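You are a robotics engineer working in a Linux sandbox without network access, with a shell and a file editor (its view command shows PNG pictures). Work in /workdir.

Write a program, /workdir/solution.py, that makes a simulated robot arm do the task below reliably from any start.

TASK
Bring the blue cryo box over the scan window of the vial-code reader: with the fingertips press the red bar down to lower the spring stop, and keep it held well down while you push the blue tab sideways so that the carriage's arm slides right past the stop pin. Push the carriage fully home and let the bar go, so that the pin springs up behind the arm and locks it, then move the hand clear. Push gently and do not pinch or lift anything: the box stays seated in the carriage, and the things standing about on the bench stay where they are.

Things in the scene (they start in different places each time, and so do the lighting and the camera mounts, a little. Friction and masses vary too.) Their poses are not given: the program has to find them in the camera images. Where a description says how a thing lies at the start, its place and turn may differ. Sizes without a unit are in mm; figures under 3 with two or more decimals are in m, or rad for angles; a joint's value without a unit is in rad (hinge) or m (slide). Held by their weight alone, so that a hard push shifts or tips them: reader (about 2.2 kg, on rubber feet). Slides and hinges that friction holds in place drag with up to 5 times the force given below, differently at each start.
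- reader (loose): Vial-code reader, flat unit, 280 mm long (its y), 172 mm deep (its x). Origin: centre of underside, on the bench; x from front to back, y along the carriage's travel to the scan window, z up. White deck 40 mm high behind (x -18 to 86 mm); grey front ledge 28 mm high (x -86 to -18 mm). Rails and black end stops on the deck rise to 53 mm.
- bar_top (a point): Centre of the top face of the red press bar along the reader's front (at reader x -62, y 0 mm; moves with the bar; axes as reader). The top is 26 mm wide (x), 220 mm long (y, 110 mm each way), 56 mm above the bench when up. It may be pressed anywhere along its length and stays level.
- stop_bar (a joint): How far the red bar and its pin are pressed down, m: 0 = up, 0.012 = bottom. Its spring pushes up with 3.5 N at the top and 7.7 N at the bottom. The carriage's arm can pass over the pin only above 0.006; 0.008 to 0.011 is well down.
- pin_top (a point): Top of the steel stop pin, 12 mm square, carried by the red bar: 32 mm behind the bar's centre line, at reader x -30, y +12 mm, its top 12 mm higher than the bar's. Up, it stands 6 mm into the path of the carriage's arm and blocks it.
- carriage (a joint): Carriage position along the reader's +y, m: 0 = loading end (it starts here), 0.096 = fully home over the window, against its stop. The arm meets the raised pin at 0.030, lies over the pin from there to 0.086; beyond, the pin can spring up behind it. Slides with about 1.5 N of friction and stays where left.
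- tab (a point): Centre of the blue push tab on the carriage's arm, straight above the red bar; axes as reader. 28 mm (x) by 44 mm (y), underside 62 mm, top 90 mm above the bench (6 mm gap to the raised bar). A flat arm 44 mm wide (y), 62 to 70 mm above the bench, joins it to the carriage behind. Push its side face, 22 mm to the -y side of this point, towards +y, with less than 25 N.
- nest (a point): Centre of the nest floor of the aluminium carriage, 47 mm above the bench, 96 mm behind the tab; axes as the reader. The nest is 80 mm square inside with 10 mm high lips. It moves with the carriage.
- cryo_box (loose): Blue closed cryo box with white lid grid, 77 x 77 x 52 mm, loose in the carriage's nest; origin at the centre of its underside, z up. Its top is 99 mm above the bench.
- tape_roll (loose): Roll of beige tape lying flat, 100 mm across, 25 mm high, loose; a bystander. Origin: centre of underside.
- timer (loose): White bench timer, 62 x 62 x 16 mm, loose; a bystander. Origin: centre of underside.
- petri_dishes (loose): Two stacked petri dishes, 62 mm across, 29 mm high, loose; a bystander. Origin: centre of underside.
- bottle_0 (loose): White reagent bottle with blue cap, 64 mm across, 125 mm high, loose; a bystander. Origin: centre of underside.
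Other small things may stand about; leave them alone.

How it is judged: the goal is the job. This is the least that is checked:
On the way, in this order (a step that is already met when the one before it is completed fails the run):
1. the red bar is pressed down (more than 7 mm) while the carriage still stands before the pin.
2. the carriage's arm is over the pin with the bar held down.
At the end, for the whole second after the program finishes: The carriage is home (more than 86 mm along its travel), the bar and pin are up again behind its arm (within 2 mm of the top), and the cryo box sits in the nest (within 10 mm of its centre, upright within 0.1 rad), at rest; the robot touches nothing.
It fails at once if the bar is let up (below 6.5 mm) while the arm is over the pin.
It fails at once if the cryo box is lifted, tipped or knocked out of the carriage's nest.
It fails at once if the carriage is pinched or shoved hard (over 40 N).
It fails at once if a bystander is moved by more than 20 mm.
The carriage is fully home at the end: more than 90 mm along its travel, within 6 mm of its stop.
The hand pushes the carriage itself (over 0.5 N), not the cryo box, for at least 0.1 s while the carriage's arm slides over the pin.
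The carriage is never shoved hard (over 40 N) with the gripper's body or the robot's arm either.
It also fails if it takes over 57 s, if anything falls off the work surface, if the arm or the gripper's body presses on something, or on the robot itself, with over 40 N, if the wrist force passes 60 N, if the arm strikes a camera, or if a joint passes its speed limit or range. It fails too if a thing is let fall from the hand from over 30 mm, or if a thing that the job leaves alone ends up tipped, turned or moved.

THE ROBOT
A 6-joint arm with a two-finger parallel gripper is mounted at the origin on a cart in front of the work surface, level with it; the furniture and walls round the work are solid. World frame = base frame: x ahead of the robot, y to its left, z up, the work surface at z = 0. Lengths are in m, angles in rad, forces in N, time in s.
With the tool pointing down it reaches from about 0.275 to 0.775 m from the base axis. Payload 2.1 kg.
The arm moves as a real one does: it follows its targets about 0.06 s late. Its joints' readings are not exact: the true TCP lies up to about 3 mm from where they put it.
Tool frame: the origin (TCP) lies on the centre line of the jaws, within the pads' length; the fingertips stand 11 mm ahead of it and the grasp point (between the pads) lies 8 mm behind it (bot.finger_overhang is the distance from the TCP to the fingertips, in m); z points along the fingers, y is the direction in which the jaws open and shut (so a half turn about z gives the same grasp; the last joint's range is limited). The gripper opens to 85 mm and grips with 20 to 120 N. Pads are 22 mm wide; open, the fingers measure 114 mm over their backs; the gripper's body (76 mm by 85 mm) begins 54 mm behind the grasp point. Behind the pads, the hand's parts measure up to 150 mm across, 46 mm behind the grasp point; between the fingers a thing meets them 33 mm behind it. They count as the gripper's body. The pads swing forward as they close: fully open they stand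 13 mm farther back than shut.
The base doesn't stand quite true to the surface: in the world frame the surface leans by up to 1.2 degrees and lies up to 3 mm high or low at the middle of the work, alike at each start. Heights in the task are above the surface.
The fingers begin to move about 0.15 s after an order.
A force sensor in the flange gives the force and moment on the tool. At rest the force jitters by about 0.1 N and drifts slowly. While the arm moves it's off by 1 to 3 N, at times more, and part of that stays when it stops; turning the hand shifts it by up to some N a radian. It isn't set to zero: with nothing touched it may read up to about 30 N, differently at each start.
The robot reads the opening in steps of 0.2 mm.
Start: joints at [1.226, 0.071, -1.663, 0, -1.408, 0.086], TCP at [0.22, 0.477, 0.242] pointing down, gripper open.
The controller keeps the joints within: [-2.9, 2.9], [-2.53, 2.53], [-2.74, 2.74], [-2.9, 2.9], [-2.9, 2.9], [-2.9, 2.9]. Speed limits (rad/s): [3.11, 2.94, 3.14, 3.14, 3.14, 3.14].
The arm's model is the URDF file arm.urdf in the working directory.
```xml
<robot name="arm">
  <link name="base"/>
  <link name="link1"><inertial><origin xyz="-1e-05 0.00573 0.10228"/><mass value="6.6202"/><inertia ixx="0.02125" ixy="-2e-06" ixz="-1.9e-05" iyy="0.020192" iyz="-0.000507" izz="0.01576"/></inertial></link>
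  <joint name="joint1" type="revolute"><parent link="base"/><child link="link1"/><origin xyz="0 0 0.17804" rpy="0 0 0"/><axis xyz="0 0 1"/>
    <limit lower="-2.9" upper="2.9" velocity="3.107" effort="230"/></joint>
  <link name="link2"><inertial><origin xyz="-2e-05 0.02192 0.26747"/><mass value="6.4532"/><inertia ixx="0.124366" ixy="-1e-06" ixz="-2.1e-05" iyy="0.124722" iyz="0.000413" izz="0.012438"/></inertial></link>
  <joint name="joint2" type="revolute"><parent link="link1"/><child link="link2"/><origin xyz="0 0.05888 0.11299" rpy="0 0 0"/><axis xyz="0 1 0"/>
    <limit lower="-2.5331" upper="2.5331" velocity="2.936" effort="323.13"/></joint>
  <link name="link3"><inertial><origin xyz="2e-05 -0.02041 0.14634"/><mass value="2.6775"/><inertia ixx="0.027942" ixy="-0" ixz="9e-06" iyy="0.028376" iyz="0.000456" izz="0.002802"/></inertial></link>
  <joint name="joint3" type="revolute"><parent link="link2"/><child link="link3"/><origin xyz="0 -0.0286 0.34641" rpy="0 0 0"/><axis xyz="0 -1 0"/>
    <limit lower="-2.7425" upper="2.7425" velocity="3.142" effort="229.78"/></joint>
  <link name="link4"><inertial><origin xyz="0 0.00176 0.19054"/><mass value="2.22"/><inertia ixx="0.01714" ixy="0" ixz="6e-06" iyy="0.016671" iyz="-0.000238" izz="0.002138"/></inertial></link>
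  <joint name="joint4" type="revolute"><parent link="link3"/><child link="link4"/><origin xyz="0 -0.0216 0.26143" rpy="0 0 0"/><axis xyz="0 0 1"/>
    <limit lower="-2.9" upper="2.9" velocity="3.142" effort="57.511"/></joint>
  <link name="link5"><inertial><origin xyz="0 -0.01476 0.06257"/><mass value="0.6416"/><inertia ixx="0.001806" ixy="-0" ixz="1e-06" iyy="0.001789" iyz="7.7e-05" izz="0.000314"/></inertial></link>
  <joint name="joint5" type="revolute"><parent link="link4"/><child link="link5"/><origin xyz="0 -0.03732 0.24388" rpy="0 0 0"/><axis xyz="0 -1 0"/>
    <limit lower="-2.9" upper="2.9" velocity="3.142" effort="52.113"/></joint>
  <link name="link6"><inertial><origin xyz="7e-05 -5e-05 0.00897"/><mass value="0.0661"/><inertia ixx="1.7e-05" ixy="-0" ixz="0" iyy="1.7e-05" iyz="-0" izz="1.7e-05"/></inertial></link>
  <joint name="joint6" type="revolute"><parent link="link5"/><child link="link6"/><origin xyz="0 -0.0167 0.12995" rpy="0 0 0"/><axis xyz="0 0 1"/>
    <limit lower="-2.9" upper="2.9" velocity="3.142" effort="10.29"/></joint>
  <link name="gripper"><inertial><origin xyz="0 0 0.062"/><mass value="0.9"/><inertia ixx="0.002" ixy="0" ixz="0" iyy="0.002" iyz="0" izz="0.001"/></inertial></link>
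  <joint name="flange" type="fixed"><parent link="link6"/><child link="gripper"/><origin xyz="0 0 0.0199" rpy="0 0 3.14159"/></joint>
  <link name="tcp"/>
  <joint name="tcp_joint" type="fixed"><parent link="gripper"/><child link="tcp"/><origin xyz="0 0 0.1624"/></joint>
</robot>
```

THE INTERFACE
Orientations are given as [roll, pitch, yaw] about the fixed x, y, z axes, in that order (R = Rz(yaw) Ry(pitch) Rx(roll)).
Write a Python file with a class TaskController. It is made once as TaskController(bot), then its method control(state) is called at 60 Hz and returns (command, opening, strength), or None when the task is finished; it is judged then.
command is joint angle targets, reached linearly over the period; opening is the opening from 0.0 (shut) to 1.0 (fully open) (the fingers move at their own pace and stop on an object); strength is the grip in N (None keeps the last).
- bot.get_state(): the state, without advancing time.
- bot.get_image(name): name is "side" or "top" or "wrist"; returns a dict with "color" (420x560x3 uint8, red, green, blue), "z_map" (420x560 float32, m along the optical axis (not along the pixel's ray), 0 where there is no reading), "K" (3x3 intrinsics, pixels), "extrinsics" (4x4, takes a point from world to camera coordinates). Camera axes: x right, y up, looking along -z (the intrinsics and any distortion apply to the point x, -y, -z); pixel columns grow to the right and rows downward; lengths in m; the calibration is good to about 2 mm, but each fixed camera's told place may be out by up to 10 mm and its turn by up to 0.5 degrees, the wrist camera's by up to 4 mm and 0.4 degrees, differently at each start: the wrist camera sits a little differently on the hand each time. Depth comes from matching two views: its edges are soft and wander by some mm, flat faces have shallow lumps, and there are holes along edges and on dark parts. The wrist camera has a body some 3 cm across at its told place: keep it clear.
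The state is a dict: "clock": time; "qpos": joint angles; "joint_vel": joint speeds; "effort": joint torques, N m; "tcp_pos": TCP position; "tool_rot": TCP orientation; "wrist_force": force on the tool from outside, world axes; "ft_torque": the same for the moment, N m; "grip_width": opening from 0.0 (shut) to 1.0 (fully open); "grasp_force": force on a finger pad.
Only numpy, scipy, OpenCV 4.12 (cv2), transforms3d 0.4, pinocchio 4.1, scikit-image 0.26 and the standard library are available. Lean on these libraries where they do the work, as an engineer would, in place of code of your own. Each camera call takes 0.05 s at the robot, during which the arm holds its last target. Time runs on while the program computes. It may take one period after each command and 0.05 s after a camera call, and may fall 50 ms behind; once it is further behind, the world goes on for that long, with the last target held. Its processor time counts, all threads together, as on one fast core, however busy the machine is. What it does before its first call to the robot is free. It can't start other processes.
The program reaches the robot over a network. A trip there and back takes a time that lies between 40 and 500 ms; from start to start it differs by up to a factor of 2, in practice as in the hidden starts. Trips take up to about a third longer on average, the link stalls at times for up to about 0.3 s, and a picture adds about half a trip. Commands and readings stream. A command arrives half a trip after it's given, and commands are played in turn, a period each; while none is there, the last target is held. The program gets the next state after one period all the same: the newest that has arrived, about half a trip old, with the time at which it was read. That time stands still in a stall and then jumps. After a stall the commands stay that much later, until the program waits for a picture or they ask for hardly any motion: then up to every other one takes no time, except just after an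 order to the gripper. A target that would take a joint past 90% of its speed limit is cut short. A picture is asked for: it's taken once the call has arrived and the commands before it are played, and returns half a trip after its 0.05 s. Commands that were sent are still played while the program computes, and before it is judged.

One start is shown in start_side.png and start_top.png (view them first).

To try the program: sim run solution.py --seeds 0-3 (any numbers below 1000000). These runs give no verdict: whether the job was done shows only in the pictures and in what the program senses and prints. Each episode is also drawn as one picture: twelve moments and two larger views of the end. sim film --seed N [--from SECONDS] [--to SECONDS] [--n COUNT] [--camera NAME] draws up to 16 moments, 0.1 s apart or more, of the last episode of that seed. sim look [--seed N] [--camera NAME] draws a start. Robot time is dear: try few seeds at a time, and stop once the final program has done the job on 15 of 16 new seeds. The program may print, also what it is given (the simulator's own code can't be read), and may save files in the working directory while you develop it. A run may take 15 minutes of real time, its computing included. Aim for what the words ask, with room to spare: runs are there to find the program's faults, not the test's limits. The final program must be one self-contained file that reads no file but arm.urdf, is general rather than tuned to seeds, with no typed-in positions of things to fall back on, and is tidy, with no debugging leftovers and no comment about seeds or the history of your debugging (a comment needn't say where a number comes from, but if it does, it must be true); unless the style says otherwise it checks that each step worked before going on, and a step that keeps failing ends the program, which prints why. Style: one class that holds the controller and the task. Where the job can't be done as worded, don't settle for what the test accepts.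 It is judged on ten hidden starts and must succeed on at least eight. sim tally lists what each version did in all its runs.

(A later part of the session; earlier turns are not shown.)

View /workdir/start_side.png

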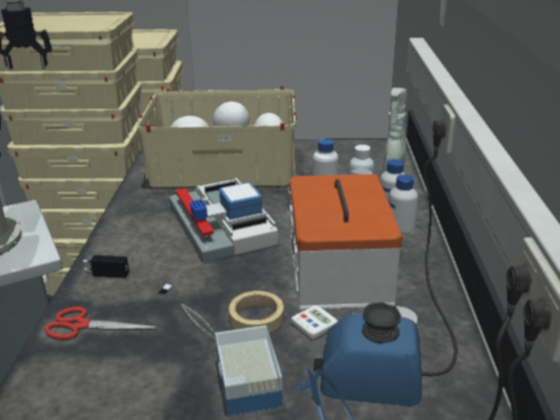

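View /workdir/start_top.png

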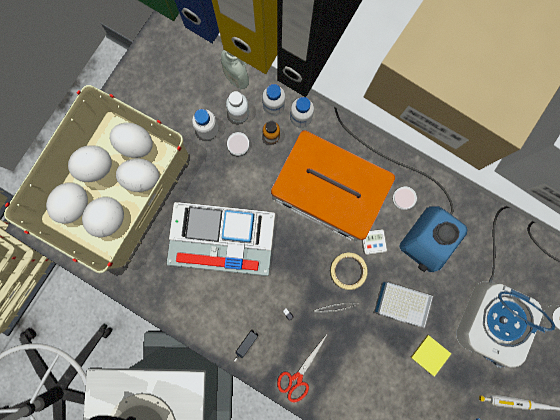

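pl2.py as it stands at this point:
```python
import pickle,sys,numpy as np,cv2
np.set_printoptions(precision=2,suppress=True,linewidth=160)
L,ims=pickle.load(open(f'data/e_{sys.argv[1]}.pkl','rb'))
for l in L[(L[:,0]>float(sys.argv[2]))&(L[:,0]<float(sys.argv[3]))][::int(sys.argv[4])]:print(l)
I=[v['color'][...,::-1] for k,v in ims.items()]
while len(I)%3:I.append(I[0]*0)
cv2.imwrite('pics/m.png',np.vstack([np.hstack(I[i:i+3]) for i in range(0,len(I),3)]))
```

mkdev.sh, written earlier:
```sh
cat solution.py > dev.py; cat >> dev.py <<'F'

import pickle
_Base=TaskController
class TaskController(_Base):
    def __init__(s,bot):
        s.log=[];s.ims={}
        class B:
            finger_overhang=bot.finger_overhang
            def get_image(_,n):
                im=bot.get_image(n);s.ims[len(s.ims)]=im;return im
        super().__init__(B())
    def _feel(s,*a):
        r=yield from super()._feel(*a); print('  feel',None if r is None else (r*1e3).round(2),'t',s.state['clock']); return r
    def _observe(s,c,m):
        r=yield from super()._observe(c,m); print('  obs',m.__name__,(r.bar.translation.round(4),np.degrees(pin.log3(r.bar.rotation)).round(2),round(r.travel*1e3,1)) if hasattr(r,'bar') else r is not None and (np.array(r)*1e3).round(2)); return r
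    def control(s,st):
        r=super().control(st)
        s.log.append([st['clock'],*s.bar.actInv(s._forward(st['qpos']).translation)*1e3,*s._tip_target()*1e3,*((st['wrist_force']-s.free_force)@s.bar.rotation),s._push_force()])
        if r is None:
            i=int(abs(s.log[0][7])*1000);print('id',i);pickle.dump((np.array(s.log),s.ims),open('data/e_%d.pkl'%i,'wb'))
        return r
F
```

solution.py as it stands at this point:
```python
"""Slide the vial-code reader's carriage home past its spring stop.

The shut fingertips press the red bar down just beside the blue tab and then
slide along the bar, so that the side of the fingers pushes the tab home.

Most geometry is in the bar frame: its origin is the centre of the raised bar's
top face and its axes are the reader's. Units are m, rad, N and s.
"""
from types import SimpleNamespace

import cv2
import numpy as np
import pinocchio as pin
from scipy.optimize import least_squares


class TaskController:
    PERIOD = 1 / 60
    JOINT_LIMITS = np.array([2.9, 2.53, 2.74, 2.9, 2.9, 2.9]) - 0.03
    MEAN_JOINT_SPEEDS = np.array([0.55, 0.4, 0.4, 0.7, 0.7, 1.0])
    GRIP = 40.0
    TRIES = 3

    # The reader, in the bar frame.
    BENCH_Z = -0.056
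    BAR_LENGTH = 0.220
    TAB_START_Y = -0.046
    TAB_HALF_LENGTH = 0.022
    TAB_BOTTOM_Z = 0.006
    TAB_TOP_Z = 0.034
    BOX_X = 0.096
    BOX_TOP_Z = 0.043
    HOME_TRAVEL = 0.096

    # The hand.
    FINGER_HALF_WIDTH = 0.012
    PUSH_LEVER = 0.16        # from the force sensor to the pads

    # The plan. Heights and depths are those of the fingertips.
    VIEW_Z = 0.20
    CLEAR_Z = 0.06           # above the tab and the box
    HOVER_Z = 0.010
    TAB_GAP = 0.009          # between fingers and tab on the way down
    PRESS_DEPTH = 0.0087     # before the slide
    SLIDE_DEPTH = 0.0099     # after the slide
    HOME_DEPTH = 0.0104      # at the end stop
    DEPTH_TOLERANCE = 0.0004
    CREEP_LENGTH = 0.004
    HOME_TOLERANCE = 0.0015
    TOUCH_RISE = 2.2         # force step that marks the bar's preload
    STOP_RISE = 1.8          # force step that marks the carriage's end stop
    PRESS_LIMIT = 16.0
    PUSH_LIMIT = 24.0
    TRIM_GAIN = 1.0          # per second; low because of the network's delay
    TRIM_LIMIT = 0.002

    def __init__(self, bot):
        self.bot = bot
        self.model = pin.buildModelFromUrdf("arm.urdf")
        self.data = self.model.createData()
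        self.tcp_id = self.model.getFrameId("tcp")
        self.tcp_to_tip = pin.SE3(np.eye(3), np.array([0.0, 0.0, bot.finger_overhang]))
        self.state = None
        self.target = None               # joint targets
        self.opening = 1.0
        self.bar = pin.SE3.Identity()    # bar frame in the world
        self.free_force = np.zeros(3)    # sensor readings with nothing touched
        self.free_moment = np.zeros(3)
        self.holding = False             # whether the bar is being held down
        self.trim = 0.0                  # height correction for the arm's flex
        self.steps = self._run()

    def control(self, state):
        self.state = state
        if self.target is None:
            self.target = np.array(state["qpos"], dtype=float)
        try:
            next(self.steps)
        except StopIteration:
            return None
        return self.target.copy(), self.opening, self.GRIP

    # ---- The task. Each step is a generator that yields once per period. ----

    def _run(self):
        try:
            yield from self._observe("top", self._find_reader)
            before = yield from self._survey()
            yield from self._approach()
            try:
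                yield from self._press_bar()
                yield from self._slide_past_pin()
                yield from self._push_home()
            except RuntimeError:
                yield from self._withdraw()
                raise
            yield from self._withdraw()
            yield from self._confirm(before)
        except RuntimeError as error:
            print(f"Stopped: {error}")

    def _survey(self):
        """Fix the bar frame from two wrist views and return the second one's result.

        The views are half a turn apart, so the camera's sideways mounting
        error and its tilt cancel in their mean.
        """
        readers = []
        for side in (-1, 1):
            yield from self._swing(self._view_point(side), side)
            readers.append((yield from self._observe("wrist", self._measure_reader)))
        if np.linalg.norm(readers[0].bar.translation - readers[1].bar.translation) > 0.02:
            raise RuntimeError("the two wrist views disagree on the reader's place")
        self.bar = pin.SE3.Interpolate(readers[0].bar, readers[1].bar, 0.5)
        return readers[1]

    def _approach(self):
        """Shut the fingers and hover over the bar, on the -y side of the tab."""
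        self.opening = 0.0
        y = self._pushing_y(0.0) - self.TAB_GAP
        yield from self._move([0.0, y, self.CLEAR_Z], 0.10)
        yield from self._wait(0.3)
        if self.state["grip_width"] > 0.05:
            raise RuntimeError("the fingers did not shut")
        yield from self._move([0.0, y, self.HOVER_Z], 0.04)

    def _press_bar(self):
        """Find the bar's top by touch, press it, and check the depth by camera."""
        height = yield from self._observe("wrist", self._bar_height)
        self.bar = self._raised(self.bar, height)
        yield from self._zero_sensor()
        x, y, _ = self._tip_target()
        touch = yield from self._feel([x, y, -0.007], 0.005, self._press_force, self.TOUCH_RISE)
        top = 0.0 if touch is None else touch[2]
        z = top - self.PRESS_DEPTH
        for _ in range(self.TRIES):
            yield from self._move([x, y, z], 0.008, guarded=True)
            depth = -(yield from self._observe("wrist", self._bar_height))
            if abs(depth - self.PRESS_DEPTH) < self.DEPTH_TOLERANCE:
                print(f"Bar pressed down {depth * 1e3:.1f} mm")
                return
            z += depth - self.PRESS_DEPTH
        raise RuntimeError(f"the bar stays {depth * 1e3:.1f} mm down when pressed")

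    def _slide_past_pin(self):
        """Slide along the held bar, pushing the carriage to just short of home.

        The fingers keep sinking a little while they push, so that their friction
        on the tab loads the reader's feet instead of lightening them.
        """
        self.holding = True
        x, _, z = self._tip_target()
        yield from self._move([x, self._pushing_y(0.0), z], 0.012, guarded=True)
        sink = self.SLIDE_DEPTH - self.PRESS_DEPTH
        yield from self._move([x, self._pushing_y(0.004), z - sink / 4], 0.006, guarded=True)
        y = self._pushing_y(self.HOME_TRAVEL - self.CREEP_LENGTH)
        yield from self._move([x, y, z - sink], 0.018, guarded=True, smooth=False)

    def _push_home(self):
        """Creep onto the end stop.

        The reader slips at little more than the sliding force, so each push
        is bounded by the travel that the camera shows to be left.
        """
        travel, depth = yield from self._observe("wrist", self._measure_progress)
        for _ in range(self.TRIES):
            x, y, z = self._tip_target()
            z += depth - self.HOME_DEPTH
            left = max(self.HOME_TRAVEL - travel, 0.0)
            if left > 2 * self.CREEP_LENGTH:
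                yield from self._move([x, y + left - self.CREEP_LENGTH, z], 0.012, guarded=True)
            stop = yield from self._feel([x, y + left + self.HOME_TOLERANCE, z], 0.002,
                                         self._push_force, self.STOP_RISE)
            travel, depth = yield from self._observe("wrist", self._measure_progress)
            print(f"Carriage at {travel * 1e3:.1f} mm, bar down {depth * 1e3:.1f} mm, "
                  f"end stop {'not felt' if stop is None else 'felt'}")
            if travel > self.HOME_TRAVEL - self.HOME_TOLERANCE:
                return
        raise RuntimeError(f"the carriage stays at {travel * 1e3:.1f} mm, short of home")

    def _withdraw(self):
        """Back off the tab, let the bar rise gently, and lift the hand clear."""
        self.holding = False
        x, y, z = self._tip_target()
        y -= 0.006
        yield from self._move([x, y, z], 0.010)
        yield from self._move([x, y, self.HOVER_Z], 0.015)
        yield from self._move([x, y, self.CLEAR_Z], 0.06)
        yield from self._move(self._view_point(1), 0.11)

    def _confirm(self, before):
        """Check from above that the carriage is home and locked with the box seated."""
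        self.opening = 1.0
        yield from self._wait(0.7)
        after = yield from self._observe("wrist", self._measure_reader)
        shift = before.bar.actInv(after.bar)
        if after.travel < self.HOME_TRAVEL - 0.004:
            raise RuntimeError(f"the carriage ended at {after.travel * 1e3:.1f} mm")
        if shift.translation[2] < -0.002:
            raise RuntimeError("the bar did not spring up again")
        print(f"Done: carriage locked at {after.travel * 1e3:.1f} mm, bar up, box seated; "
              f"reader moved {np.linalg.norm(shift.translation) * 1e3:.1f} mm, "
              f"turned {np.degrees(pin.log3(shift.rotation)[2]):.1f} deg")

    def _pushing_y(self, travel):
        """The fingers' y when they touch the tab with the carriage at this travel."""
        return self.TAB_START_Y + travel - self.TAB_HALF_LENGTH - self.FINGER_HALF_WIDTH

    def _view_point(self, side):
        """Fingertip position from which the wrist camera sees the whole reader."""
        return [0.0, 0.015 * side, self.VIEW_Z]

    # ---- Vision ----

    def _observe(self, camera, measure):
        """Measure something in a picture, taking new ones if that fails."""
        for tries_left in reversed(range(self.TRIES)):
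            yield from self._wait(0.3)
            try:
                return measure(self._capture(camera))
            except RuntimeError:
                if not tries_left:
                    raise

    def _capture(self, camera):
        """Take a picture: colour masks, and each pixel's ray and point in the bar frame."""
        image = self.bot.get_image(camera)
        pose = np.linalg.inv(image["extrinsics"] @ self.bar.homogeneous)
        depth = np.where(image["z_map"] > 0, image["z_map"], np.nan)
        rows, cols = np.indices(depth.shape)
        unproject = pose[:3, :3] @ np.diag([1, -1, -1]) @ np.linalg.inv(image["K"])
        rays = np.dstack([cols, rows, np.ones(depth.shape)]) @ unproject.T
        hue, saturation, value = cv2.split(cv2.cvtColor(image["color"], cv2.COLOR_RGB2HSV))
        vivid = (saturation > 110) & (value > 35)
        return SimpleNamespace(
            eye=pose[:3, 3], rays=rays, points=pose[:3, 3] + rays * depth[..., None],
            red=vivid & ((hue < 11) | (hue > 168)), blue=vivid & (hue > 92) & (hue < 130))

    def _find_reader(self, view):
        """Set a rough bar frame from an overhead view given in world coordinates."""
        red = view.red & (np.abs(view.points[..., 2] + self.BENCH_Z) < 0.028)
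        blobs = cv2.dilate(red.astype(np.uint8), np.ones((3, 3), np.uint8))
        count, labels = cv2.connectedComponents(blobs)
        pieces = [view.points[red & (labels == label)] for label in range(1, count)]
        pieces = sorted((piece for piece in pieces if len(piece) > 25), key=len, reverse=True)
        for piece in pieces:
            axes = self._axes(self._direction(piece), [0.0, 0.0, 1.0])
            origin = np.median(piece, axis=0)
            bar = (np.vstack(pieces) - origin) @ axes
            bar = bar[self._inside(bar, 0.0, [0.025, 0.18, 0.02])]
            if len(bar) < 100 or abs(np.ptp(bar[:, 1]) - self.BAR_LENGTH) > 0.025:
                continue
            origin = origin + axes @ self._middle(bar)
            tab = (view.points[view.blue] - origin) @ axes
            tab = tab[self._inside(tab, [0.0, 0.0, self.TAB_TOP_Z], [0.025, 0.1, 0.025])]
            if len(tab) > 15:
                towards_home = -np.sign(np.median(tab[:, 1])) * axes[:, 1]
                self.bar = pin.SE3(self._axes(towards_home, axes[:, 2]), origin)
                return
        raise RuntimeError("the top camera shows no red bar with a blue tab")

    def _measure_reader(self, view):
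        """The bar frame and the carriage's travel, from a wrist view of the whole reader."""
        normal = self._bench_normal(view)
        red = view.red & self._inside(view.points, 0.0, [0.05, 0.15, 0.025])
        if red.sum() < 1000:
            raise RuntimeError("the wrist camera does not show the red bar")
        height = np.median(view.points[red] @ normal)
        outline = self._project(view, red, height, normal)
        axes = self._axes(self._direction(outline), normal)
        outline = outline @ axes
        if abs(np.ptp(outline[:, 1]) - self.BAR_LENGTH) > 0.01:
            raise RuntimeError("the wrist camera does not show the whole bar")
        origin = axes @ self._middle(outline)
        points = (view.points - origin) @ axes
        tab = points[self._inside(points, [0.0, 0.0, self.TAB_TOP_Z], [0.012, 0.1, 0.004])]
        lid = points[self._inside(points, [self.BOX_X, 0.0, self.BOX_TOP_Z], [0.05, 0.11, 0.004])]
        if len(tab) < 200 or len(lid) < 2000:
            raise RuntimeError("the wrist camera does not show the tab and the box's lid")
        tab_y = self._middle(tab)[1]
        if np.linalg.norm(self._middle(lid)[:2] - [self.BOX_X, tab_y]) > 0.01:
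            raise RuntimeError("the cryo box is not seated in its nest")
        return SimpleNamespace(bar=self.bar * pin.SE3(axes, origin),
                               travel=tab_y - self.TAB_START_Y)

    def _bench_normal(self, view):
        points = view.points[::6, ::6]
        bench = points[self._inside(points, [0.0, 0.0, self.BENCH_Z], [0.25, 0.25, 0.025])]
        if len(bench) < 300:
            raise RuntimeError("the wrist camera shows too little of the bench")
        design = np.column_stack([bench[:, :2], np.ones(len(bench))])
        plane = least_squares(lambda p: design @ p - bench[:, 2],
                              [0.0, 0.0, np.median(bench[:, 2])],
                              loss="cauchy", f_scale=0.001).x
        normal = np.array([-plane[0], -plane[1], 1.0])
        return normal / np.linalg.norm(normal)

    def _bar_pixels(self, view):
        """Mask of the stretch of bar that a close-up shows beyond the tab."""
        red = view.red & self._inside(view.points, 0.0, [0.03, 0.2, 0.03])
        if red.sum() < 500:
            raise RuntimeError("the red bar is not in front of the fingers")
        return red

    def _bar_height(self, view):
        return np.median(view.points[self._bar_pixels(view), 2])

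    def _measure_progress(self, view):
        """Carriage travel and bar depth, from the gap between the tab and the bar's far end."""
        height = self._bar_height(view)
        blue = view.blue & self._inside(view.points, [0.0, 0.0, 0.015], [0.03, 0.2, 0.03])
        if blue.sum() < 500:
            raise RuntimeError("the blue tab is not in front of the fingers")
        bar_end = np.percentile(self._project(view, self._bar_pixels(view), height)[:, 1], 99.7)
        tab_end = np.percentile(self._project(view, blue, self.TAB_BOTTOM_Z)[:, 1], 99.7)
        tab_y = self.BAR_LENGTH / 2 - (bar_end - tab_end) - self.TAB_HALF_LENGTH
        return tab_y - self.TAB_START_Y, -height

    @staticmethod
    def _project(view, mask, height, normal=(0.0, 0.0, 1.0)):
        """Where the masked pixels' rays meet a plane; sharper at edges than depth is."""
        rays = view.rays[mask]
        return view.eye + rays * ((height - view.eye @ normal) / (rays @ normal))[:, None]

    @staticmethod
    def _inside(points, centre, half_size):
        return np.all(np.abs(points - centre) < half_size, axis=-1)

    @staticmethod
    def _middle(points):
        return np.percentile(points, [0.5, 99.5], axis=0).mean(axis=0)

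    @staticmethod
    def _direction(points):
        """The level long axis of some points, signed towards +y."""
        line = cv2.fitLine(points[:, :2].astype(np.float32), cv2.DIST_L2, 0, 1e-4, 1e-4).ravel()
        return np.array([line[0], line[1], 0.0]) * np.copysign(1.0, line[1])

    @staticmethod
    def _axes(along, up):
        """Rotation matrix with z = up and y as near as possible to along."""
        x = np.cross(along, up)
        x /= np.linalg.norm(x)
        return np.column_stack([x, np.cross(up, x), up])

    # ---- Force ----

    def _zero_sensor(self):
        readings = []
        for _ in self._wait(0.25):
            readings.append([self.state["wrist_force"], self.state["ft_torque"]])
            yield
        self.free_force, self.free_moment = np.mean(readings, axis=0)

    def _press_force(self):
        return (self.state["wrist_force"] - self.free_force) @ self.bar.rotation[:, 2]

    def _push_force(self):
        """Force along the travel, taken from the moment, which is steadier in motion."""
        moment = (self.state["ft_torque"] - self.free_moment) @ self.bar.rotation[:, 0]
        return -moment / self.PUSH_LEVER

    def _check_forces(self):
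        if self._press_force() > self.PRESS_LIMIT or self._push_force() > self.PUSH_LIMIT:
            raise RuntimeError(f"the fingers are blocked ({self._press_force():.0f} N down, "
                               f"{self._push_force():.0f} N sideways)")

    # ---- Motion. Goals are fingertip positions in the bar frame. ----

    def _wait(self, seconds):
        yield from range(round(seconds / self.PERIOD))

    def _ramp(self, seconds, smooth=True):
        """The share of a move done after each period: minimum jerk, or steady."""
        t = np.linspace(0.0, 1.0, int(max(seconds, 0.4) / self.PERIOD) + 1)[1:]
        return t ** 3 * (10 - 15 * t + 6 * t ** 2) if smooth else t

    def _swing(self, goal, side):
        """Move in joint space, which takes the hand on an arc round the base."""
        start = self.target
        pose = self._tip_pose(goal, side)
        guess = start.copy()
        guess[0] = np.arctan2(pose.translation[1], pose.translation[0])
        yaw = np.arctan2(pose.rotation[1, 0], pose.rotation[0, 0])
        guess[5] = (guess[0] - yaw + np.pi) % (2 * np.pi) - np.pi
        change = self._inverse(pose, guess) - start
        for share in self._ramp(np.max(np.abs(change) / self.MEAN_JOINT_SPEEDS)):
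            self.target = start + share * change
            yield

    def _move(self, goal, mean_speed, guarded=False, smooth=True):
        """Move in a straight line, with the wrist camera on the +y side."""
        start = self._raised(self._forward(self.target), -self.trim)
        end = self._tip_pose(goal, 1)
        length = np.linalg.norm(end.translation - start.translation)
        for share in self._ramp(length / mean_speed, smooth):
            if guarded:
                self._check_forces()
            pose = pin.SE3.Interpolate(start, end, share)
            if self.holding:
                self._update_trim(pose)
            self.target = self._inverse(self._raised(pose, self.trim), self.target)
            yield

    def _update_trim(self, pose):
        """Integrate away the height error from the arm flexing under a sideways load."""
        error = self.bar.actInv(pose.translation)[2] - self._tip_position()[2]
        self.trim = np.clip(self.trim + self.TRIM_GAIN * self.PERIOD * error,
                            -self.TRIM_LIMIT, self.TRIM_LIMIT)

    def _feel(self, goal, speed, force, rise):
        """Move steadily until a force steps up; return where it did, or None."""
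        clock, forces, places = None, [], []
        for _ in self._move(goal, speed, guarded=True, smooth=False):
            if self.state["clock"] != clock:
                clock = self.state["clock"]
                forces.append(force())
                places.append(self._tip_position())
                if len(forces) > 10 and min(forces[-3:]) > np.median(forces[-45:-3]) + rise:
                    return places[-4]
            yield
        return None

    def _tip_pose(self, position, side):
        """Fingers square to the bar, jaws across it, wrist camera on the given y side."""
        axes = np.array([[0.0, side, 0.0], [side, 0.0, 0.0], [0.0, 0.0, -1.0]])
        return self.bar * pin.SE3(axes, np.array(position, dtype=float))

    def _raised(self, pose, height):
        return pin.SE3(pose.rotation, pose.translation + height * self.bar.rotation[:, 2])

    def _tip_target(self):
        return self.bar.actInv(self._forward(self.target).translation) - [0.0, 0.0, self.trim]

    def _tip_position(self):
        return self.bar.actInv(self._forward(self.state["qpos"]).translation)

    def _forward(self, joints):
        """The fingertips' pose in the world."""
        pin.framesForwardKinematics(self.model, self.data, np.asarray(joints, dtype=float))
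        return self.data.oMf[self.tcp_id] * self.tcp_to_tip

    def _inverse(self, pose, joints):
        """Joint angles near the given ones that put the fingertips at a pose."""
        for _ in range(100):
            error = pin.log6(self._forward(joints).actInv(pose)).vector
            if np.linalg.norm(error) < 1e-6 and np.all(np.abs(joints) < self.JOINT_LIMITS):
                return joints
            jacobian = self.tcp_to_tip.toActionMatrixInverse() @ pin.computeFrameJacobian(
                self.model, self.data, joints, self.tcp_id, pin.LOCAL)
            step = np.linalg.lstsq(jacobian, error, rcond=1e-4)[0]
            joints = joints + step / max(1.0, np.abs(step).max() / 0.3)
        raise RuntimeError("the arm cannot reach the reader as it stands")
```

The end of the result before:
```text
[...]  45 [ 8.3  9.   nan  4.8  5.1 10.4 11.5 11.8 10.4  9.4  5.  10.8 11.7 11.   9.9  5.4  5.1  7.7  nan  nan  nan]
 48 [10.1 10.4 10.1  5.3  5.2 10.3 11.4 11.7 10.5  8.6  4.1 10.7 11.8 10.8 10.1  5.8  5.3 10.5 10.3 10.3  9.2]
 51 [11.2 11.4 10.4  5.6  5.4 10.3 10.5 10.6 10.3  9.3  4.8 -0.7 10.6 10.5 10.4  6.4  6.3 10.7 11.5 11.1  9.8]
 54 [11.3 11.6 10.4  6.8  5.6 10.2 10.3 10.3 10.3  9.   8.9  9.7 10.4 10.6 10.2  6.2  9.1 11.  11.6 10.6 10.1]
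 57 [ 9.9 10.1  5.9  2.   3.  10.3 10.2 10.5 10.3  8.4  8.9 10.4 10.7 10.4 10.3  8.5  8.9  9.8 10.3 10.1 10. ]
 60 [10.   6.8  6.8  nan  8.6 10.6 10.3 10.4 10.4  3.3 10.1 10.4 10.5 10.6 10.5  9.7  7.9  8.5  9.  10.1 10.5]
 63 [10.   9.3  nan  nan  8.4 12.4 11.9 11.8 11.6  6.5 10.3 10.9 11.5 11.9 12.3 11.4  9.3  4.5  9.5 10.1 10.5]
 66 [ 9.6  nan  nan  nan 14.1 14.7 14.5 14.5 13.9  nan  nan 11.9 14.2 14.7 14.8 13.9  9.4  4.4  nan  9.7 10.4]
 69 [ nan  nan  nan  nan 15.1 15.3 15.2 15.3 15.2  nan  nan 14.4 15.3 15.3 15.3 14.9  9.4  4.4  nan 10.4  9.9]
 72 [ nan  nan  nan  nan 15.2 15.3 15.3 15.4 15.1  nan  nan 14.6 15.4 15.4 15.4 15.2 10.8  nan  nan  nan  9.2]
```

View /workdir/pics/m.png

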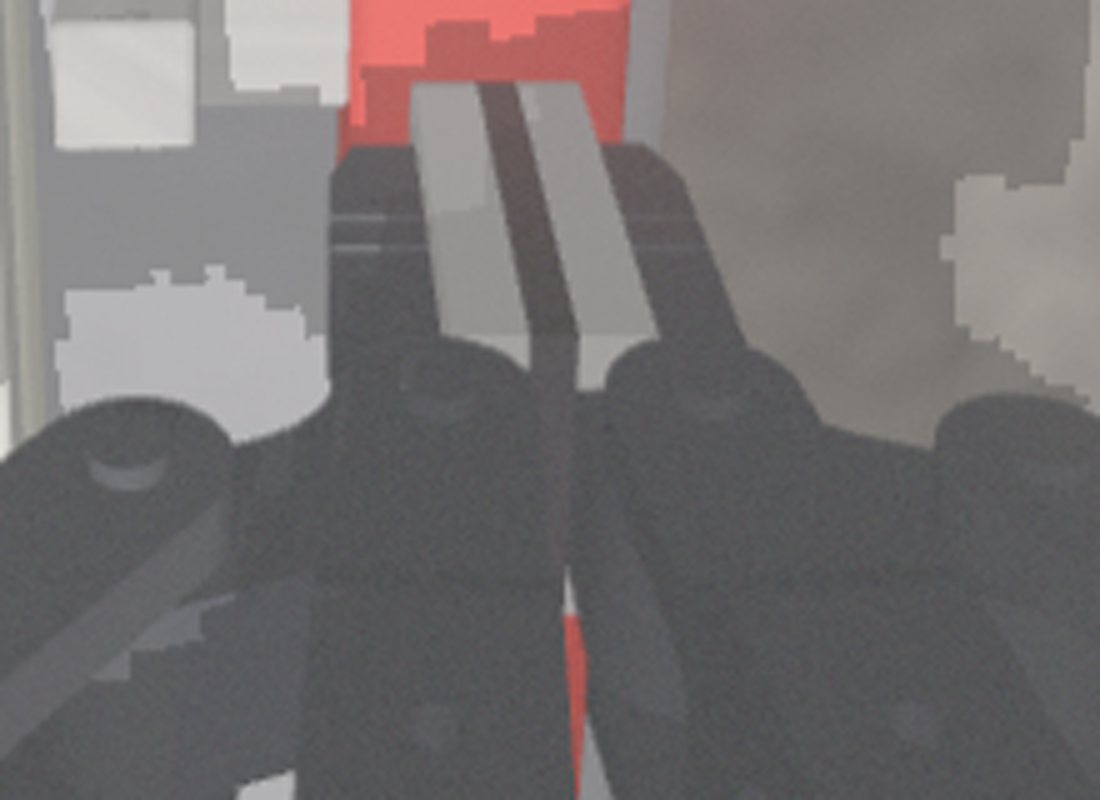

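```bash
cd /workdir; cp solution.py data/v_upright.py; python - <<'E'
s=open('solution.py').read()
def rep(a,b):
    global s
    assert s.count(a)==1,a
    s=s.replace(a,b)
rep("so that the side of the fingers pushes the tab home.","so that the side of the pads pushes the tab home.")
rep("    FINGER_HALF_WIDTH = 0.012\n","    PAD_HALF_WIDTH = 0.011\n    LEAN = np.radians(10)    # away from the tab, so the pads meet it and not the links\n")
rep("PUSH_LEVER = 0.16 ","PUSH_LEVER = 0.17 ")
rep("TAB_GAP = 0.009          # between fingers and tab on the way down","TAB_GAP = 0.012          # between fingers and tab on the way down and up")
rep("PRESS_LIMIT = 16.0","PRESS_LIMIT = 22.0")
rep("        self.opening = 1.0\n        self.bar =","        self.opening = 1.0\n        self.lean = 0.0\n        self.bar =")
rep("        self.opening = 0.0\n","        self.opening = 0.0\n        self.lean = self.LEAN\n")
rep("y -= 0.006","y -= self.TAB_GAP")
rep("        yield from self._move(self._view_point(1), 0.11)","        self.lean = 0.0\n        yield from self._move(self._view_point(1), 0.11)")
rep("        return self.TAB_START_Y + travel - self.TAB_HALF_LENGTH - self.FINGER_HALF_WIDTH","""        reach = self.PAD_HALF_WIDTH - (self.TAB_BOTTOM_Z + self.PRESS_DEPTH) * np.tan(self.LEAN)
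        return self.TAB_START_Y + travel - self.TAB_HALF_LENGTH - reach""")
rep("z - sink / 4]","z - sink / 2]")
rep('''"""Fingers square to the bar, jaws across it, wrist camera on the given y side."""''','''"""Hand pointing down but for its lean, jaws across the bar, camera on the given y side."""''')
rep("""        return self.bar * pin.SE3(axes, np.array(position, dtype=float))""","""        edge_drop = np.array([0.0, 0.0, self.PAD_HALF_WIDTH * np.sin(self.lean)])
        return self.bar * pin.SE3(pin.utils.rotate("x", self.lean) @ axes, position + edge_drop)""")
open('solution.py','w').write(s)
from solution import *
class B: finger_overhang=.011
c=TaskController(B());c.lean=c.LEAN;print(c._tip_pose([0,0,0],1))
E
sh mkdev.sh; sim run dev.py --seeds 103,106 > o.txt; grep -v _reader o.txt; for i in $(grep ' id ' o.txt | awk '{print $2}'); do python pl2.py $i 16 29 16; echo; done
```

```text
  R =
        0         1         0
 0.984808         0  0.173648
 0.173648         0 -0.984808
  p =          0          0 0.00191013

seed 103: ran (36.48 s)
  peaks (forces smoothed over 0.04 s; joint_speed as a share of its limit): {'wrist_N': 17.57, 'joint_speed': 0.59}
  printed:
      obs _bar_height -0.64
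      feel [ 1.000e-02 -8.842e+01  4.600e-01] t 15.0167
      obs _bar_height -6.77
      obs _bar_height -8.56
    Bar pressed down 8.6 mm
      obs _measure_progress [77.98  7.88]
      feel None t 28.525
      obs _measure_progress [95.17  8.53]
    Carriage at 95.2 mm, bar down 8.5 mm, end stop not felt
    Done: carriage locked at 95.8 mm, bar up, box seated; reader moved 14.0 mm, turned -1.7 deg
      slide z -7.52 -6.7 push 12.3 fz 9.5
    id 1356
seed 106: ran (34.73 s)
  peaks (forces smoothed over 0.04 s; joint_speed as a share of its limit): {'wrist_N': 17.41, 'joint_speed': 0.58}
  printed:
      obs _bar_height 0.96
      feel [ 3.000e-02 -8.841e+01 -8.300e-01] t 14.6083
      obs _bar_height -6.74
      obs _bar_height -8.58
    Bar pressed down 8.6 mm
      obs _measure_progress [86.69  7.96]
      feel [ 0.55 22.65 -9.45] t 26.775
      obs _measure_progress [95.41  8.52]
    Carriage at 95.4 mm, bar down 8.5 mm, end stop felt
    Done: carriage locked at 95.9 mm, bar up, box seated; reader moved 5.5 mm, turned -0.7 deg
      slide z -8.84 -8.26 push 11.8 fz 8.2
    id 549
seed 103 drawn, picture: /workdir/pics/film_25_103.png
seed 106 drawn, picture: /workdir/pics/film_25_106.png
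2 run
[ 16.3   -0.01 -88.45  -6.43  -0.   -88.41  -6.34   0.44  -0.55   4.69  -0.82]
[ 16.57  -0.01 -88.45  -6.43  -0.   -88.41  -8.06   0.28  -0.44   4.79  -0.86]
[ 16.82   0.01 -88.48  -7.67  -0.   -88.41  -8.26  -0.28  -0.18   5.26  -1.06]
[ 17.49  -0.01 -88.46  -8.27  -0.   -88.18  -8.22  -0.6   -0.45   5.35  -0.96]
[ 17.77   0.   -88.41  -8.33  -0.   -84.6   -7.66  -0.51  -1.51   5.82   0.23]
[ 18.03   0.1  -86.35  -8.26  -0.   -78.93  -6.75   0.69  -5.97   5.17   5.43]
[ 18.15   0.11 -83.9   -7.69  -0.   -76.44  -6.36   0.6   -5.88   4.17   5.47]
[ 18.57   0.12 -79.54  -6.61  -0.   -75.76  -6.45   1.14  -6.92   4.95   5.67]
[ 18.82  -0.03 -77.94  -6.26  -0.   -73.06  -6.85   0.54 -10.1   -1.13  10.61]
[ 19.1   -0.18 -76.4   -6.38  -0.   -71.21  -6.96  -0.7  -11.03   1.57  11.63]
[ 19.37  -0.17 -74.46  -6.52  -0.   -66.4   -6.99  -2.06 -11.76   4.67  12.04]
[ 19.63  -0.13 -70.64  -6.58  -0.   -61.6   -7.02  -1.09 -12.76   4.94  12.54]
[ 19.91  -0.08 -65.85  -6.63  -0.   -56.79  -7.06  -1.32 -13.34   5.95  12.96]
[ 20.17   0.03 -61.24  -6.68  -0.   -51.98  -7.09  -1.14 -14.12   6.48  12.91]
[ 20.43   0.14 -56.46  -6.73  -0.   -47.18  -7.12  -0.45 -13.6    6.83  12.63]
[ 20.7    0.26 -51.68  -6.77  -0.   -42.37  -7.16  -0.5  -13.04   8.1   12.3 ]
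[ 20.97   0.36 -46.9   -6.85  -0.   -37.57  -7.19  -0.6  -13.77   8.31  12.47]
[ 21.23   0.48 -42.11  -6.89  -0.   -32.76  -7.22   0.35 -13.45   9.3   12.26]
[ 21.5    0.58 -37.31  -6.95  -0.   -27.96  -7.25  -0.46 -13.7    8.99  12.32]
[ 21.77   0.68 -32.53  -7.    -0.   -23.15  -7.29   0.28 -14.3   10.13  12.24]
[ 22.03   0.81 -27.72  -7.09  -0.   -18.35  -7.32   0.13 -13.62   9.85  12.17]
[ 22.29   0.9  -23.08  -7.17  -0.   -13.54  -7.35   0.05 -13.85  10.77  12.16]
[ 22.57   1.01 -18.12  -7.24  -0.    -8.74  -7.39   1.51 -13.67  10.01  12.29]
[ 22.83   1.1  -13.32  -7.31  -0.    -3.93  -7.42   1.95 -13.46  10.24  12.28]
[ 23.11   1.19  -8.37  -7.36  -0.     0.88  -7.45   2.43 -13.38   9.19  12.36]
[ 23.37   1.29  -3.71  -7.39  -0.     5.68  -7.48   2.31 -13.99   9.84  12.36]
[ 23.63   1.36   1.11  -7.46  -0.    10.49  -7.52   3.16 -13.76   9.73  12.38]
[ 23.9    1.44   5.91  -7.49  -0.    15.29  -7.55   2.82 -13.66   9.48  12.46]
[ 24.17   1.54  10.72  -7.52  -0.    15.59  -7.55   3.41 -13.81   9.61  12.5 ]
[ 24.82   1.57  13.17  -7.52  -0.    16.26  -7.58   3.1  -13.19   8.06  11.99]
[ 25.07   1.57  13.34  -7.6   -0.    20.39  -7.76   2.95 -13.62   9.24  12.32]
[ 25.35   1.52  17.2   -7.82  -0.    26.16  -8.01   3.54 -14.3    9.78  12.63]
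[ 25.61   1.52  22.76  -8.08  -0.    29.37  -8.16   3.25 -13.23   9.93  12.39]
[ 25.85   1.52  26.37  -8.25  -0.    29.84  -8.17   3.11 -13.54  10.14  12.45]
[ 26.15   1.51  27.04  -8.31  -0.    30.38  -8.17   3.03 -13.47   9.78  12.84]
[ 26.41   1.51  27.6   -8.3   -0.    30.91  -8.17   3.25 -13.04   9.74  12.1 ]
[ 26.68   1.51  28.22  -8.29  -0.    31.44  -8.17   3.44 -13.26   8.85  12.14]
[ 26.94   1.52  28.73  -8.28  -0.    31.98  -8.17   3.41 -13.12   8.52  12.26]
[ 27.21   1.52  29.28  -8.27  -0.    32.51  -8.17   3.33 -13.21   8.35  12.53]
[ 27.48   1.54  29.83  -8.26  -0.    33.04  -8.17   3.94 -12.71   7.84  12.5 ]
[ 27.74   1.54  30.34  -8.24  -0.    33.58  -8.17   3.83 -13.51   7.1   13.01]
[ 28.01   1.54  30.88  -8.24  -0.    34.11  -8.17   3.95 -13.23   7.12  12.68]
[ 28.27   1.56  31.31  -8.22  -0.    34.64  -8.17   3.44 -12.97   7.64  12.22]
[ 28.54   1.51  31.84  -8.22  -0.    35.11  -8.17   4.12 -15.01   7.58  14.18]
[ 28.82   1.46  32.34  -8.21  -0.    35.11  -8.17   3.44 -15.86   7.65  15.1 ]

[ 16.01   0.01 -88.46  -7.71  -0.   -88.41  -8.45  -1.51   0.36   4.7   -0.64]
[ 16.27   0.06 -88.47  -8.3   -0.   -88.41  -9.58  -1.88   0.41   5.11  -0.74]
[ 16.53   0.02 -88.48  -9.6   -0.   -88.41  -9.58  -0.99   0.05   6.05  -0.49]
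[ 17.16   0.02 -88.48  -9.6   -0.   -86.71  -9.31  -1.26   0.1    5.95  -0.56]
[ 17.42   0.07 -87.52  -9.83  -0.   -81.29  -8.45  -0.63  -5.53   5.27   5.58]
[ 17.7    0.14 -82.01  -8.71  -0.   -76.96  -7.76  -0.4   -4.81   4.65   4.94]
[ 17.95   0.04 -78.39  -7.9   -0.   -76.34  -7.68  -0.23  -9.24   0.4   10.59]
[ 18.23  -0.07 -77.72  -7.87  -0.   -74.22  -8.    -0.47  -8.74  -0.33  10.52]
[ 18.49  -0.23 -75.88  -8.03  -0.   -72.42  -8.27  -1.29 -10.58   2.53  11.47]
[ 18.76  -0.21 -74.06  -8.16  -0.   -68.5   -8.3   -2.17 -11.77   5.06  11.94]
[ 19.03  -0.11 -70.39  -8.19  -0.   -63.7   -8.33  -2.32 -12.46   5.74  12.44]
[ 19.29  -0.09 -66.13  -8.2   -0.   -58.89  -8.36  -1.53 -11.81   3.82  11.96]
[ 19.56  -0.08 -64.25  -8.25  -0.   -54.09  -8.39  -2.37 -12.59   5.41  12.28]
[ 19.82  -0.04 -59.57  -8.26  -0.   -49.28  -8.43  -1.74 -12.75   6.05  12.48]
[ 20.1   -0.02 -54.47  -8.32  -0.   -44.48  -8.46  -1.53 -12.51   6.58  12.31]
[ 20.37   0.03 -49.66  -8.35  -0.   -39.67  -8.49  -1.3  -12.25   6.03  12.08]
[ 20.63   0.06 -44.85  -8.4   -0.   -34.87  -8.53  -1.78 -12.46   6.4   12.01]
[ 20.9    0.09 -40.04  -8.44  -0.   -30.06  -8.56  -2.16 -11.97   7.05  11.94]
[ 21.16   0.12 -35.38  -8.48  -0.   -25.25  -8.59  -1.63 -12.02   7.03  11.94]
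[ 21.43   0.15 -30.56  -8.52  -0.   -20.45  -8.62  -1.5  -12.06   7.96  11.87]
[ 21.69   0.18 -25.75  -8.57  -0.   -15.64  -8.66  -1.99 -12.44   8.38  11.93]
[ 21.97   0.2  -20.79  -8.6   -0.   -10.84  -8.69  -2.45 -12.22   8.51  11.8 ]
[ 22.23   0.23 -15.97  -8.64  -0.    -6.03  -8.72  -1.5  -12.66   9.06  11.77]
[ 22.49   0.26 -11.31  -8.68  -0.    -1.23  -8.76  -1.66 -12.82   8.75  11.81]
[ 22.76   0.3   -6.5   -8.72  -0.     3.58  -8.79  -1.54 -12.26  10.01  11.6 ]
[ 23.03   0.32  -1.53  -8.76  -0.     8.38  -8.82  -1.42 -12.98   9.28  11.73]
[ 23.3    0.35   3.28  -8.8   -0.    13.19  -8.85  -1.9  -12.64   9.05  11.61]
[ 23.57   0.38   8.1   -8.83  -0.    15.59  -8.87  -1.32 -12.83  10.21  11.67]
[ 24.19   0.41  13.81  -8.87  -0.    16.04  -8.91  -1.26 -13.02   9.51  11.72]
[ 24.45   0.41  13.99  -8.92  -0.    20.75  -9.38  -1.51 -13.47  10.01  11.78]
[ 24.73   0.52  18.87  -9.44  -0.    21.3   -9.4   -0.91 -12.4    9.81  11.73]
[ 24.99   0.54  19.21  -9.49  -0.    21.84  -9.4   -1.29 -12.49  10.06  11.81]
[ 25.25   0.54  19.74  -9.51  -0.    22.37  -9.4   -0.72 -11.9    9.56  11.65]
[ 25.52   0.54  20.31  -9.49  -0.    22.9   -9.4   -0.37 -12.33   9.39  11.37]
[ 25.78   0.54  20.83  -9.48  -0.    23.44  -9.4   -0.32 -11.96   9.19  11.61]
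[ 26.06   0.54  21.36  -9.47  -0.    23.97  -9.4   -0.67 -12.49   8.81  11.69]
[ 26.32   0.54  21.9   -9.46  -0.    24.5   -9.4   -0.73 -11.9    8.15  11.41]
[ 26.59   0.54  22.44  -9.45  -0.    25.04  -9.4   -0.56 -12.08   8.08  11.58]
[ 26.85   0.55  22.83  -9.45  -0.    25.4   -9.4   -0.87 -15.31   8.35  14.5 ]
[ 27.47   0.57  23.27  -9.44  -0.    25.38  -9.39  -0.56 -13.73   7.93  13.22]
[ 27.67   0.57  23.27  -9.44  -0.    23.78  -9.14  -0.57 -13.71   7.89  13.31]
[ 28.     0.57  23.24  -9.44  -0.    19.4   -8.44  -0.59 -12.3    7.9   11.72]
[28.26  0.38 22.65 -9.37 -0.   15.02 -7.74  2.51  5.73  4.22 -6.14]
[28.52 -0.41 18.38 -8.78 -0.   13.42 -7.49  0.36  5.33  4.66 -6.63]
[28.8  -0.43 15.12 -8.1  -0.   13.4  -6.91 -0.3   6.61  4.68 -6.41]
```

```bash
cd /workdir; python - <<'E'
s=open('solution.py').read()
def rep(a,b):
    global s
    assert s.count(a)==1,a
    s=s.replace(a,b)
rep("""        edge_drop = np.array([0.0, 0.0, self.PAD_HALF_WIDTH * np.sin(self.lean)])
        return self.bar * pin.SE3(pin.utils.rotate("x", self.lean) @ axes, position + edge_drop)
""","""        rotation = pin.utils.rotate("x", self.lean) @ axes
        return self.bar * pin.SE3(rotation, position + self._edge_drop())

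    def _tip_place(self, pose):
        \"\"\"The position that _tip_pose turns into this pose.\"\"\"
        return self.bar.actInv(pose.translation) - self._edge_drop()

    def _edge_drop(self):
        \"\"\"How far the leaning pads' lowest edge lies below the middle of their tips.\"\"\"
        return np.array([0.0, 0.0, self.PAD_HALF_WIDTH * np.sin(self.lean)])
""")
rep("self.bar.actInv(self._forward(self.target).translation)","self._tip_place(self._forward(self.target))")
rep("""self.bar.actInv(self._forward(self.state["qpos"]).translation)""","""self._tip_place(self._forward(self.state["qpos"]))""")
rep("error = self.bar.actInv(pose.translation)[2]","error = self._tip_place(pose)[2]")
rep("PRESS_DEPTH = 0.0087","PRESS_DEPTH = 0.0086");rep("SLIDE_DEPTH = 0.0099","SLIDE_DEPTH = 0.0103");rep("HOME_DEPTH = 0.0104","HOME_DEPTH = 0.0106")
rep("z - sink / 2]","z - 0.6 * sink]")
rep("self._pushing_y(0.004)","self._pushing_y(0.003)")
open('solution.py','w').write(s)
E
sed -i "s/s.bar.actInv(s._forward(st\['qpos'\]).translation)/s._tip_position()/" mkdev.sh
sh mkdev.sh; sim run dev.py --seeds 103,106 > o.txt; grep -v _reader o.txt; for i in $(grep ' id ' o.txt | awk '{print $2}'); do python pl2.py $i 16.3 27.5 16; echo; done
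```

```text
seed 103: ran (35.07 s)
  peaks (forces smoothed over 0.04 s; joint_speed as a share of its limit): {'wrist_N': 20.09, 'joint_speed': 0.59}
  printed:
      obs _bar_height -0.64
      feel [ 1.000e-02 -8.844e+01 -1.450e+00] t 15.0167
      obs _bar_height -8.47
    Bar pressed down 8.5 mm
      obs _measure_progress [90.13 10.25]
      feel [  0.58  18.23 -12.04] t 26.8583
      obs _measure_progress [94.97 10.42]
    Carriage at 95.0 mm, bar down 10.4 mm, end stop felt
    Done: carriage locked at 95.8 mm, bar up, box seated; reader moved 0.3 mm, turned -0.1 deg
      slide z -11.83 -11.15 push 13.0 fz 10.8
    id 1356
seed 106: ran (33.98 s)
  peaks (forces smoothed over 0.04 s; joint_speed as a share of its limit): {'wrist_N': 19.91, 'joint_speed': 0.58}
  printed:
      obs _bar_height 0.96
      feel [ 3.000e-02 -8.843e+01 -2.740e+00] t 14.6083
      obs _bar_height -8.47
    Bar pressed down 8.5 mm
      obs _measure_progress [91.15 10.31]
      feel [  0.22  17.93 -13.26] t 25.7417
      obs _measure_progress [95.17 10.42]
    Carriage at 95.2 mm, bar down 10.4 mm, end stop felt
    Done: carriage locked at 95.5 mm, bar up, box seated; reader moved 0.9 mm, turned -0.1 deg
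      slide z -13.11 -12.48 push 12.2 fz 10.4
    id 549
seed 103 drawn, picture: /workdir/pics/film_27_103.png
seed 106 drawn, picture: /workdir/pics/film_27_106.png
2 run
[ 16.52  -0.01 -88.48 -10.09  -0.   -88.42 -10.05  -0.11  -0.2    5.49  -1.01]
[ 16.79  -0.   -88.48 -10.09  -0.   -86.39 -10.05  -0.3   -0.4    5.51  -0.91]
[ 17.06   0.07 -87.74 -10.64  -0.   -80.74 -10.05  -0.33  -6.87   5.24   6.04]
[ 17.32   0.12 -82.71 -10.46  -0.   -76.76 -10.05   1.08  -6.07   4.64   5.66]
[ 17.6    0.23 -78.55 -10.2   -0.   -76.19 -10.14  -1.8  -12.17   4.61  11.85]
[ 17.86   0.21 -78.53 -10.18  -0.   -73.76 -10.96  -1.6  -13.01   4.71  13.  ]
[ 18.12   0.27 -76.77 -10.49  -0.   -71.02 -11.09  -2.48 -13.7   10.29  12.48]
[ 18.38   0.36 -75.37 -10.74  -0.   -66.21 -11.13  -1.08 -13.46   9.25  12.37]
[ 18.66   0.38 -73.82 -10.87  -0.   -61.4  -11.17  -1.14 -14.41  10.8   12.83]
[ 18.92   0.41 -69.09 -10.9   -0.   -56.59 -11.2   -1.62 -14.07  10.75  12.85]
[ 19.19   0.43 -64.13 -11.03  -0.   -51.78 -11.24  -1.36 -13.75  11.49  12.6 ]
[ 19.47   0.47 -59.16 -11.15  -0.   -46.97 -11.28  -1.53 -14.2   10.93  12.76]
[ 19.73   0.49 -54.5  -11.25  -0.   -42.16 -11.31  -0.89 -13.87  10.31  12.88]
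[ 19.98   0.51 -49.83 -11.32  -0.   -37.34 -11.35  -1.09 -14.37  10.96  12.91]
[ 20.26   0.52 -44.86 -11.4   -0.   -32.53 -11.39  -1.06 -15.18  10.71  12.92]
[ 20.53   0.52 -39.86 -11.46  -0.   -27.72 -11.42  -0.76 -14.66  10.77  13.  ]
[ 20.79   0.53 -35.2  -11.49  -0.   -22.91 -11.46  -1.06 -13.95  10.73  12.88]
[ 21.07   0.54 -30.22 -11.55  -0.   -18.1  -11.5   -1.17 -14.08  10.78  12.81]
[ 21.32   0.53 -25.55 -11.57  -0.   -13.29 -11.53  -0.59 -14.87  10.38  13.05]
[ 21.59   0.54 -20.71 -11.61  -0.    -8.48 -11.57  -0.8  -15.01  10.41  13.27]
[ 21.86   0.52 -15.88 -11.65  -0.    -3.67 -11.61  -2.26 -14.48  10.7   12.94]
[ 22.12   0.53 -11.2  -11.67  -0.     1.14 -11.64  -1.52 -14.92  11.11  13.07]
[ 22.39   0.54  -6.22 -11.73  -0.     5.95 -11.68  -2.23 -14.72  10.65  13.14]
[ 22.66   0.54  -1.39 -11.76  -0.    10.76 -11.72  -1.71 -14.25  11.07  12.94]
[ 22.93   0.53   3.6  -11.81  -0.    15.57 -11.75  -1.52 -14.75  11.18  12.94]
[ 23.19   0.53   8.28 -11.82  -0.    15.57 -11.75  -1.09 -14.42  10.6   12.91]
[ 23.92   0.53  12.98 -11.85  -0.    16.04 -11.78  -1.03 -14.31   9.49  13.19]
[ 24.18   0.54  13.08 -11.89  -0.    16.58 -11.8   -1.27 -14.15  10.61  12.72]
[ 24.45   0.53  13.63 -11.88  -0.    17.11 -11.83  -1.5  -14.63  10.29  13.19]
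[ 24.72   0.53  14.16 -11.89  -0.    17.64 -11.85  -1.46 -14.54  10.57  12.84]
[ 24.98   0.53  14.7  -11.9   -0.    18.18 -11.88  -1.55 -14.05  11.02  12.51]
[ 25.25   0.53  15.2  -11.93  -0.    18.71 -11.9   -1.43 -14.97  11.    13.38]
[ 25.52   0.55  15.76 -11.93  -0.    19.24 -11.93  -1.77 -13.83  10.99  12.49]
[ 25.78   0.54  16.28 -11.96  -0.    19.78 -11.95  -1.74 -13.85  10.87  12.66]
[ 26.05   0.55  16.77 -11.98  -0.    20.31 -11.98  -1.61 -13.91  10.8   13.02]
[ 26.32   0.57  17.35 -12.    -0.    20.85 -12.    -1.23 -13.06  10.91  12.48]
[ 26.57   0.56  17.86 -12.01  -0.    21.38 -12.03  -1.54 -14.07  11.09  13.03]
[ 26.86   0.59  18.27 -12.04  -0.    21.91 -12.05  -2.28 -16.69  10.77  15.23]
[ 27.12   0.67  18.77 -12.03  -0.    21.91 -12.05  -2.02 -16.29  10.81  15.35]

[ 16.32   0.03 -88.5  -11.39  -0.   -86.65 -11.34  -1.34   0.02   4.99  -0.69]
[ 16.59   0.1  -87.39 -11.85  -0.   -81.1  -11.34  -0.73  -5.63   5.57   5.69]
[ 16.85   0.15 -82.13 -11.78  -0.   -76.87 -11.34  -1.07  -5.32   4.59   5.3 ]
[ 17.12   0.19 -78.56 -11.59  -0.   -76.27 -11.4   -1.18 -12.22   4.11  12.71]
[ 17.38   0.17 -78.16 -11.6   -0.   -73.88 -12.21  -1.59 -12.33   4.41  13.12]
[ 17.66   0.28 -75.96 -12.04  -0.   -71.32 -12.38  -2.55 -13.15  10.68  11.99]
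[ 17.91   0.38 -74.02 -12.35  -0.   -66.51 -12.41  -2.16 -13.6   10.19  12.3 ]
[ 18.19   0.38 -68.85 -12.37  -0.   -61.7  -12.45  -2.14 -12.82  10.2   12.1 ]
[ 18.46   0.37 -64.1  -12.41  -0.   -56.89 -12.49  -2.07 -12.16  10.33  12.08]
[ 18.72   0.37 -59.43 -12.5   -0.   -52.08 -12.52  -1.7  -13.58   9.99  12.27]
[ 18.98   0.38 -54.6  -12.55  -0.   -47.27 -12.56  -2.35 -13.68  10.72  12.3 ]
[ 19.1    0.36 -52.5  -12.56  -0.   -42.46 -12.6   -1.78 -13.42  10.92  12.25]
[ 19.52   0.37 -47.84 -12.67  -0.   -37.65 -12.64  -1.64 -13.47  10.19  12.2 ]
[ 19.79   0.36 -42.84 -12.69  -0.   -32.83 -12.67  -1.67 -13.75  10.23  12.24]
[ 20.06   0.34 -38.02 -12.72  -0.   -28.02 -12.71  -2.37 -13.09  11.    12.27]
[ 20.32   0.33 -33.19 -12.77  -0.   -23.21 -12.75  -2.18 -12.73   9.89  12.15]
[ 20.59   0.33 -28.37 -12.81  -0.   -18.4  -12.78  -1.79 -13.06  10.17  12.23]
[ 20.86   0.31 -23.55 -12.85  -0.   -13.59 -12.82  -2.57 -13.04  10.17  12.11]
[ 21.12   0.29 -18.72 -12.89  -0.    -8.78 -12.86  -2.74 -13.4   10.19  12.12]
[ 21.38   0.3  -14.05 -12.93  -0.    -3.97 -12.89  -2.02 -13.14  10.25  12.23]
[ 21.65   0.28  -9.22 -12.97  -0.     0.84 -12.93  -2.68 -12.96  10.25  12.2 ]
[ 21.93   0.27  -4.25 -13.03  -0.     5.65 -12.97  -2.86 -13.08   9.99  12.17]
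[ 22.19   0.25   0.58 -13.06  -0.    10.46 -13.    -2.43 -13.34  10.65  12.24]
[ 22.46   0.23   5.4  -13.1   -0.    15.27 -13.04  -2.19 -13.54  10.21  12.21]
[ 22.72   0.2   10.06 -13.14  -0.    15.57 -13.04  -2.27 -13.48  10.65  12.18]
[ 23.34   0.21  13.68 -13.15  -0.    16.01 -13.06  -2.29 -13.09   9.89  12.21]
[ 23.6    0.2   13.84 -13.18  -0.    16.54 -13.09  -2.43 -12.73  10.33  11.81]
[ 23.88   0.21  14.39 -13.19  -0.    17.08 -13.11  -2.58 -13.11  10.51  12.02]
[ 24.13   0.21  14.91 -13.19  -0.    17.61 -13.13  -2.44 -12.76   9.97  11.8 ]
[ 24.41   0.2   15.46 -13.19  -0.    18.15 -13.16  -2.33 -13.46  10.53  12.04]
[ 24.68   0.2   15.99 -13.2   -0.    18.68 -13.18  -2.35 -14.05  10.24  12.32]
[ 24.93   0.2   16.5  -13.21  -0.    19.22 -13.21  -2.55 -12.6   10.74  11.87]
[ 25.2    0.2   17.01 -13.23  -0.    19.75 -13.23  -2.75 -13.11  10.95  12.46]
[ 25.48   0.21  17.58 -13.25  -0.    20.29 -13.26  -2.15 -13.15  10.46  12.05]
[ 25.74   0.21  17.99 -13.26  -0.    20.82 -13.28  -2.67 -16.01  11.14  14.83]
[ 26.01   0.3   18.53 -13.26  -0.    20.82 -13.28  -1.95 -12.99  10.65  11.99]
[ 26.62   0.32  18.57 -13.26  -0.    20.02 -13.28  -2.27 -14.35  10.77  13.35]
[ 26.9    0.32  18.48 -13.26  -0.    16.24 -13.28  -2.1  -10.69  10.12   9.7 ]
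[ 27.17   0.2   17.63 -13.34  -0.    11.43 -13.28   0.88   7.96   5.44  -8.47]
[ 27.43  -0.12  13.03 -13.51  -0.     8.97 -13.28   0.01   7.79   6.    -8.44]
```

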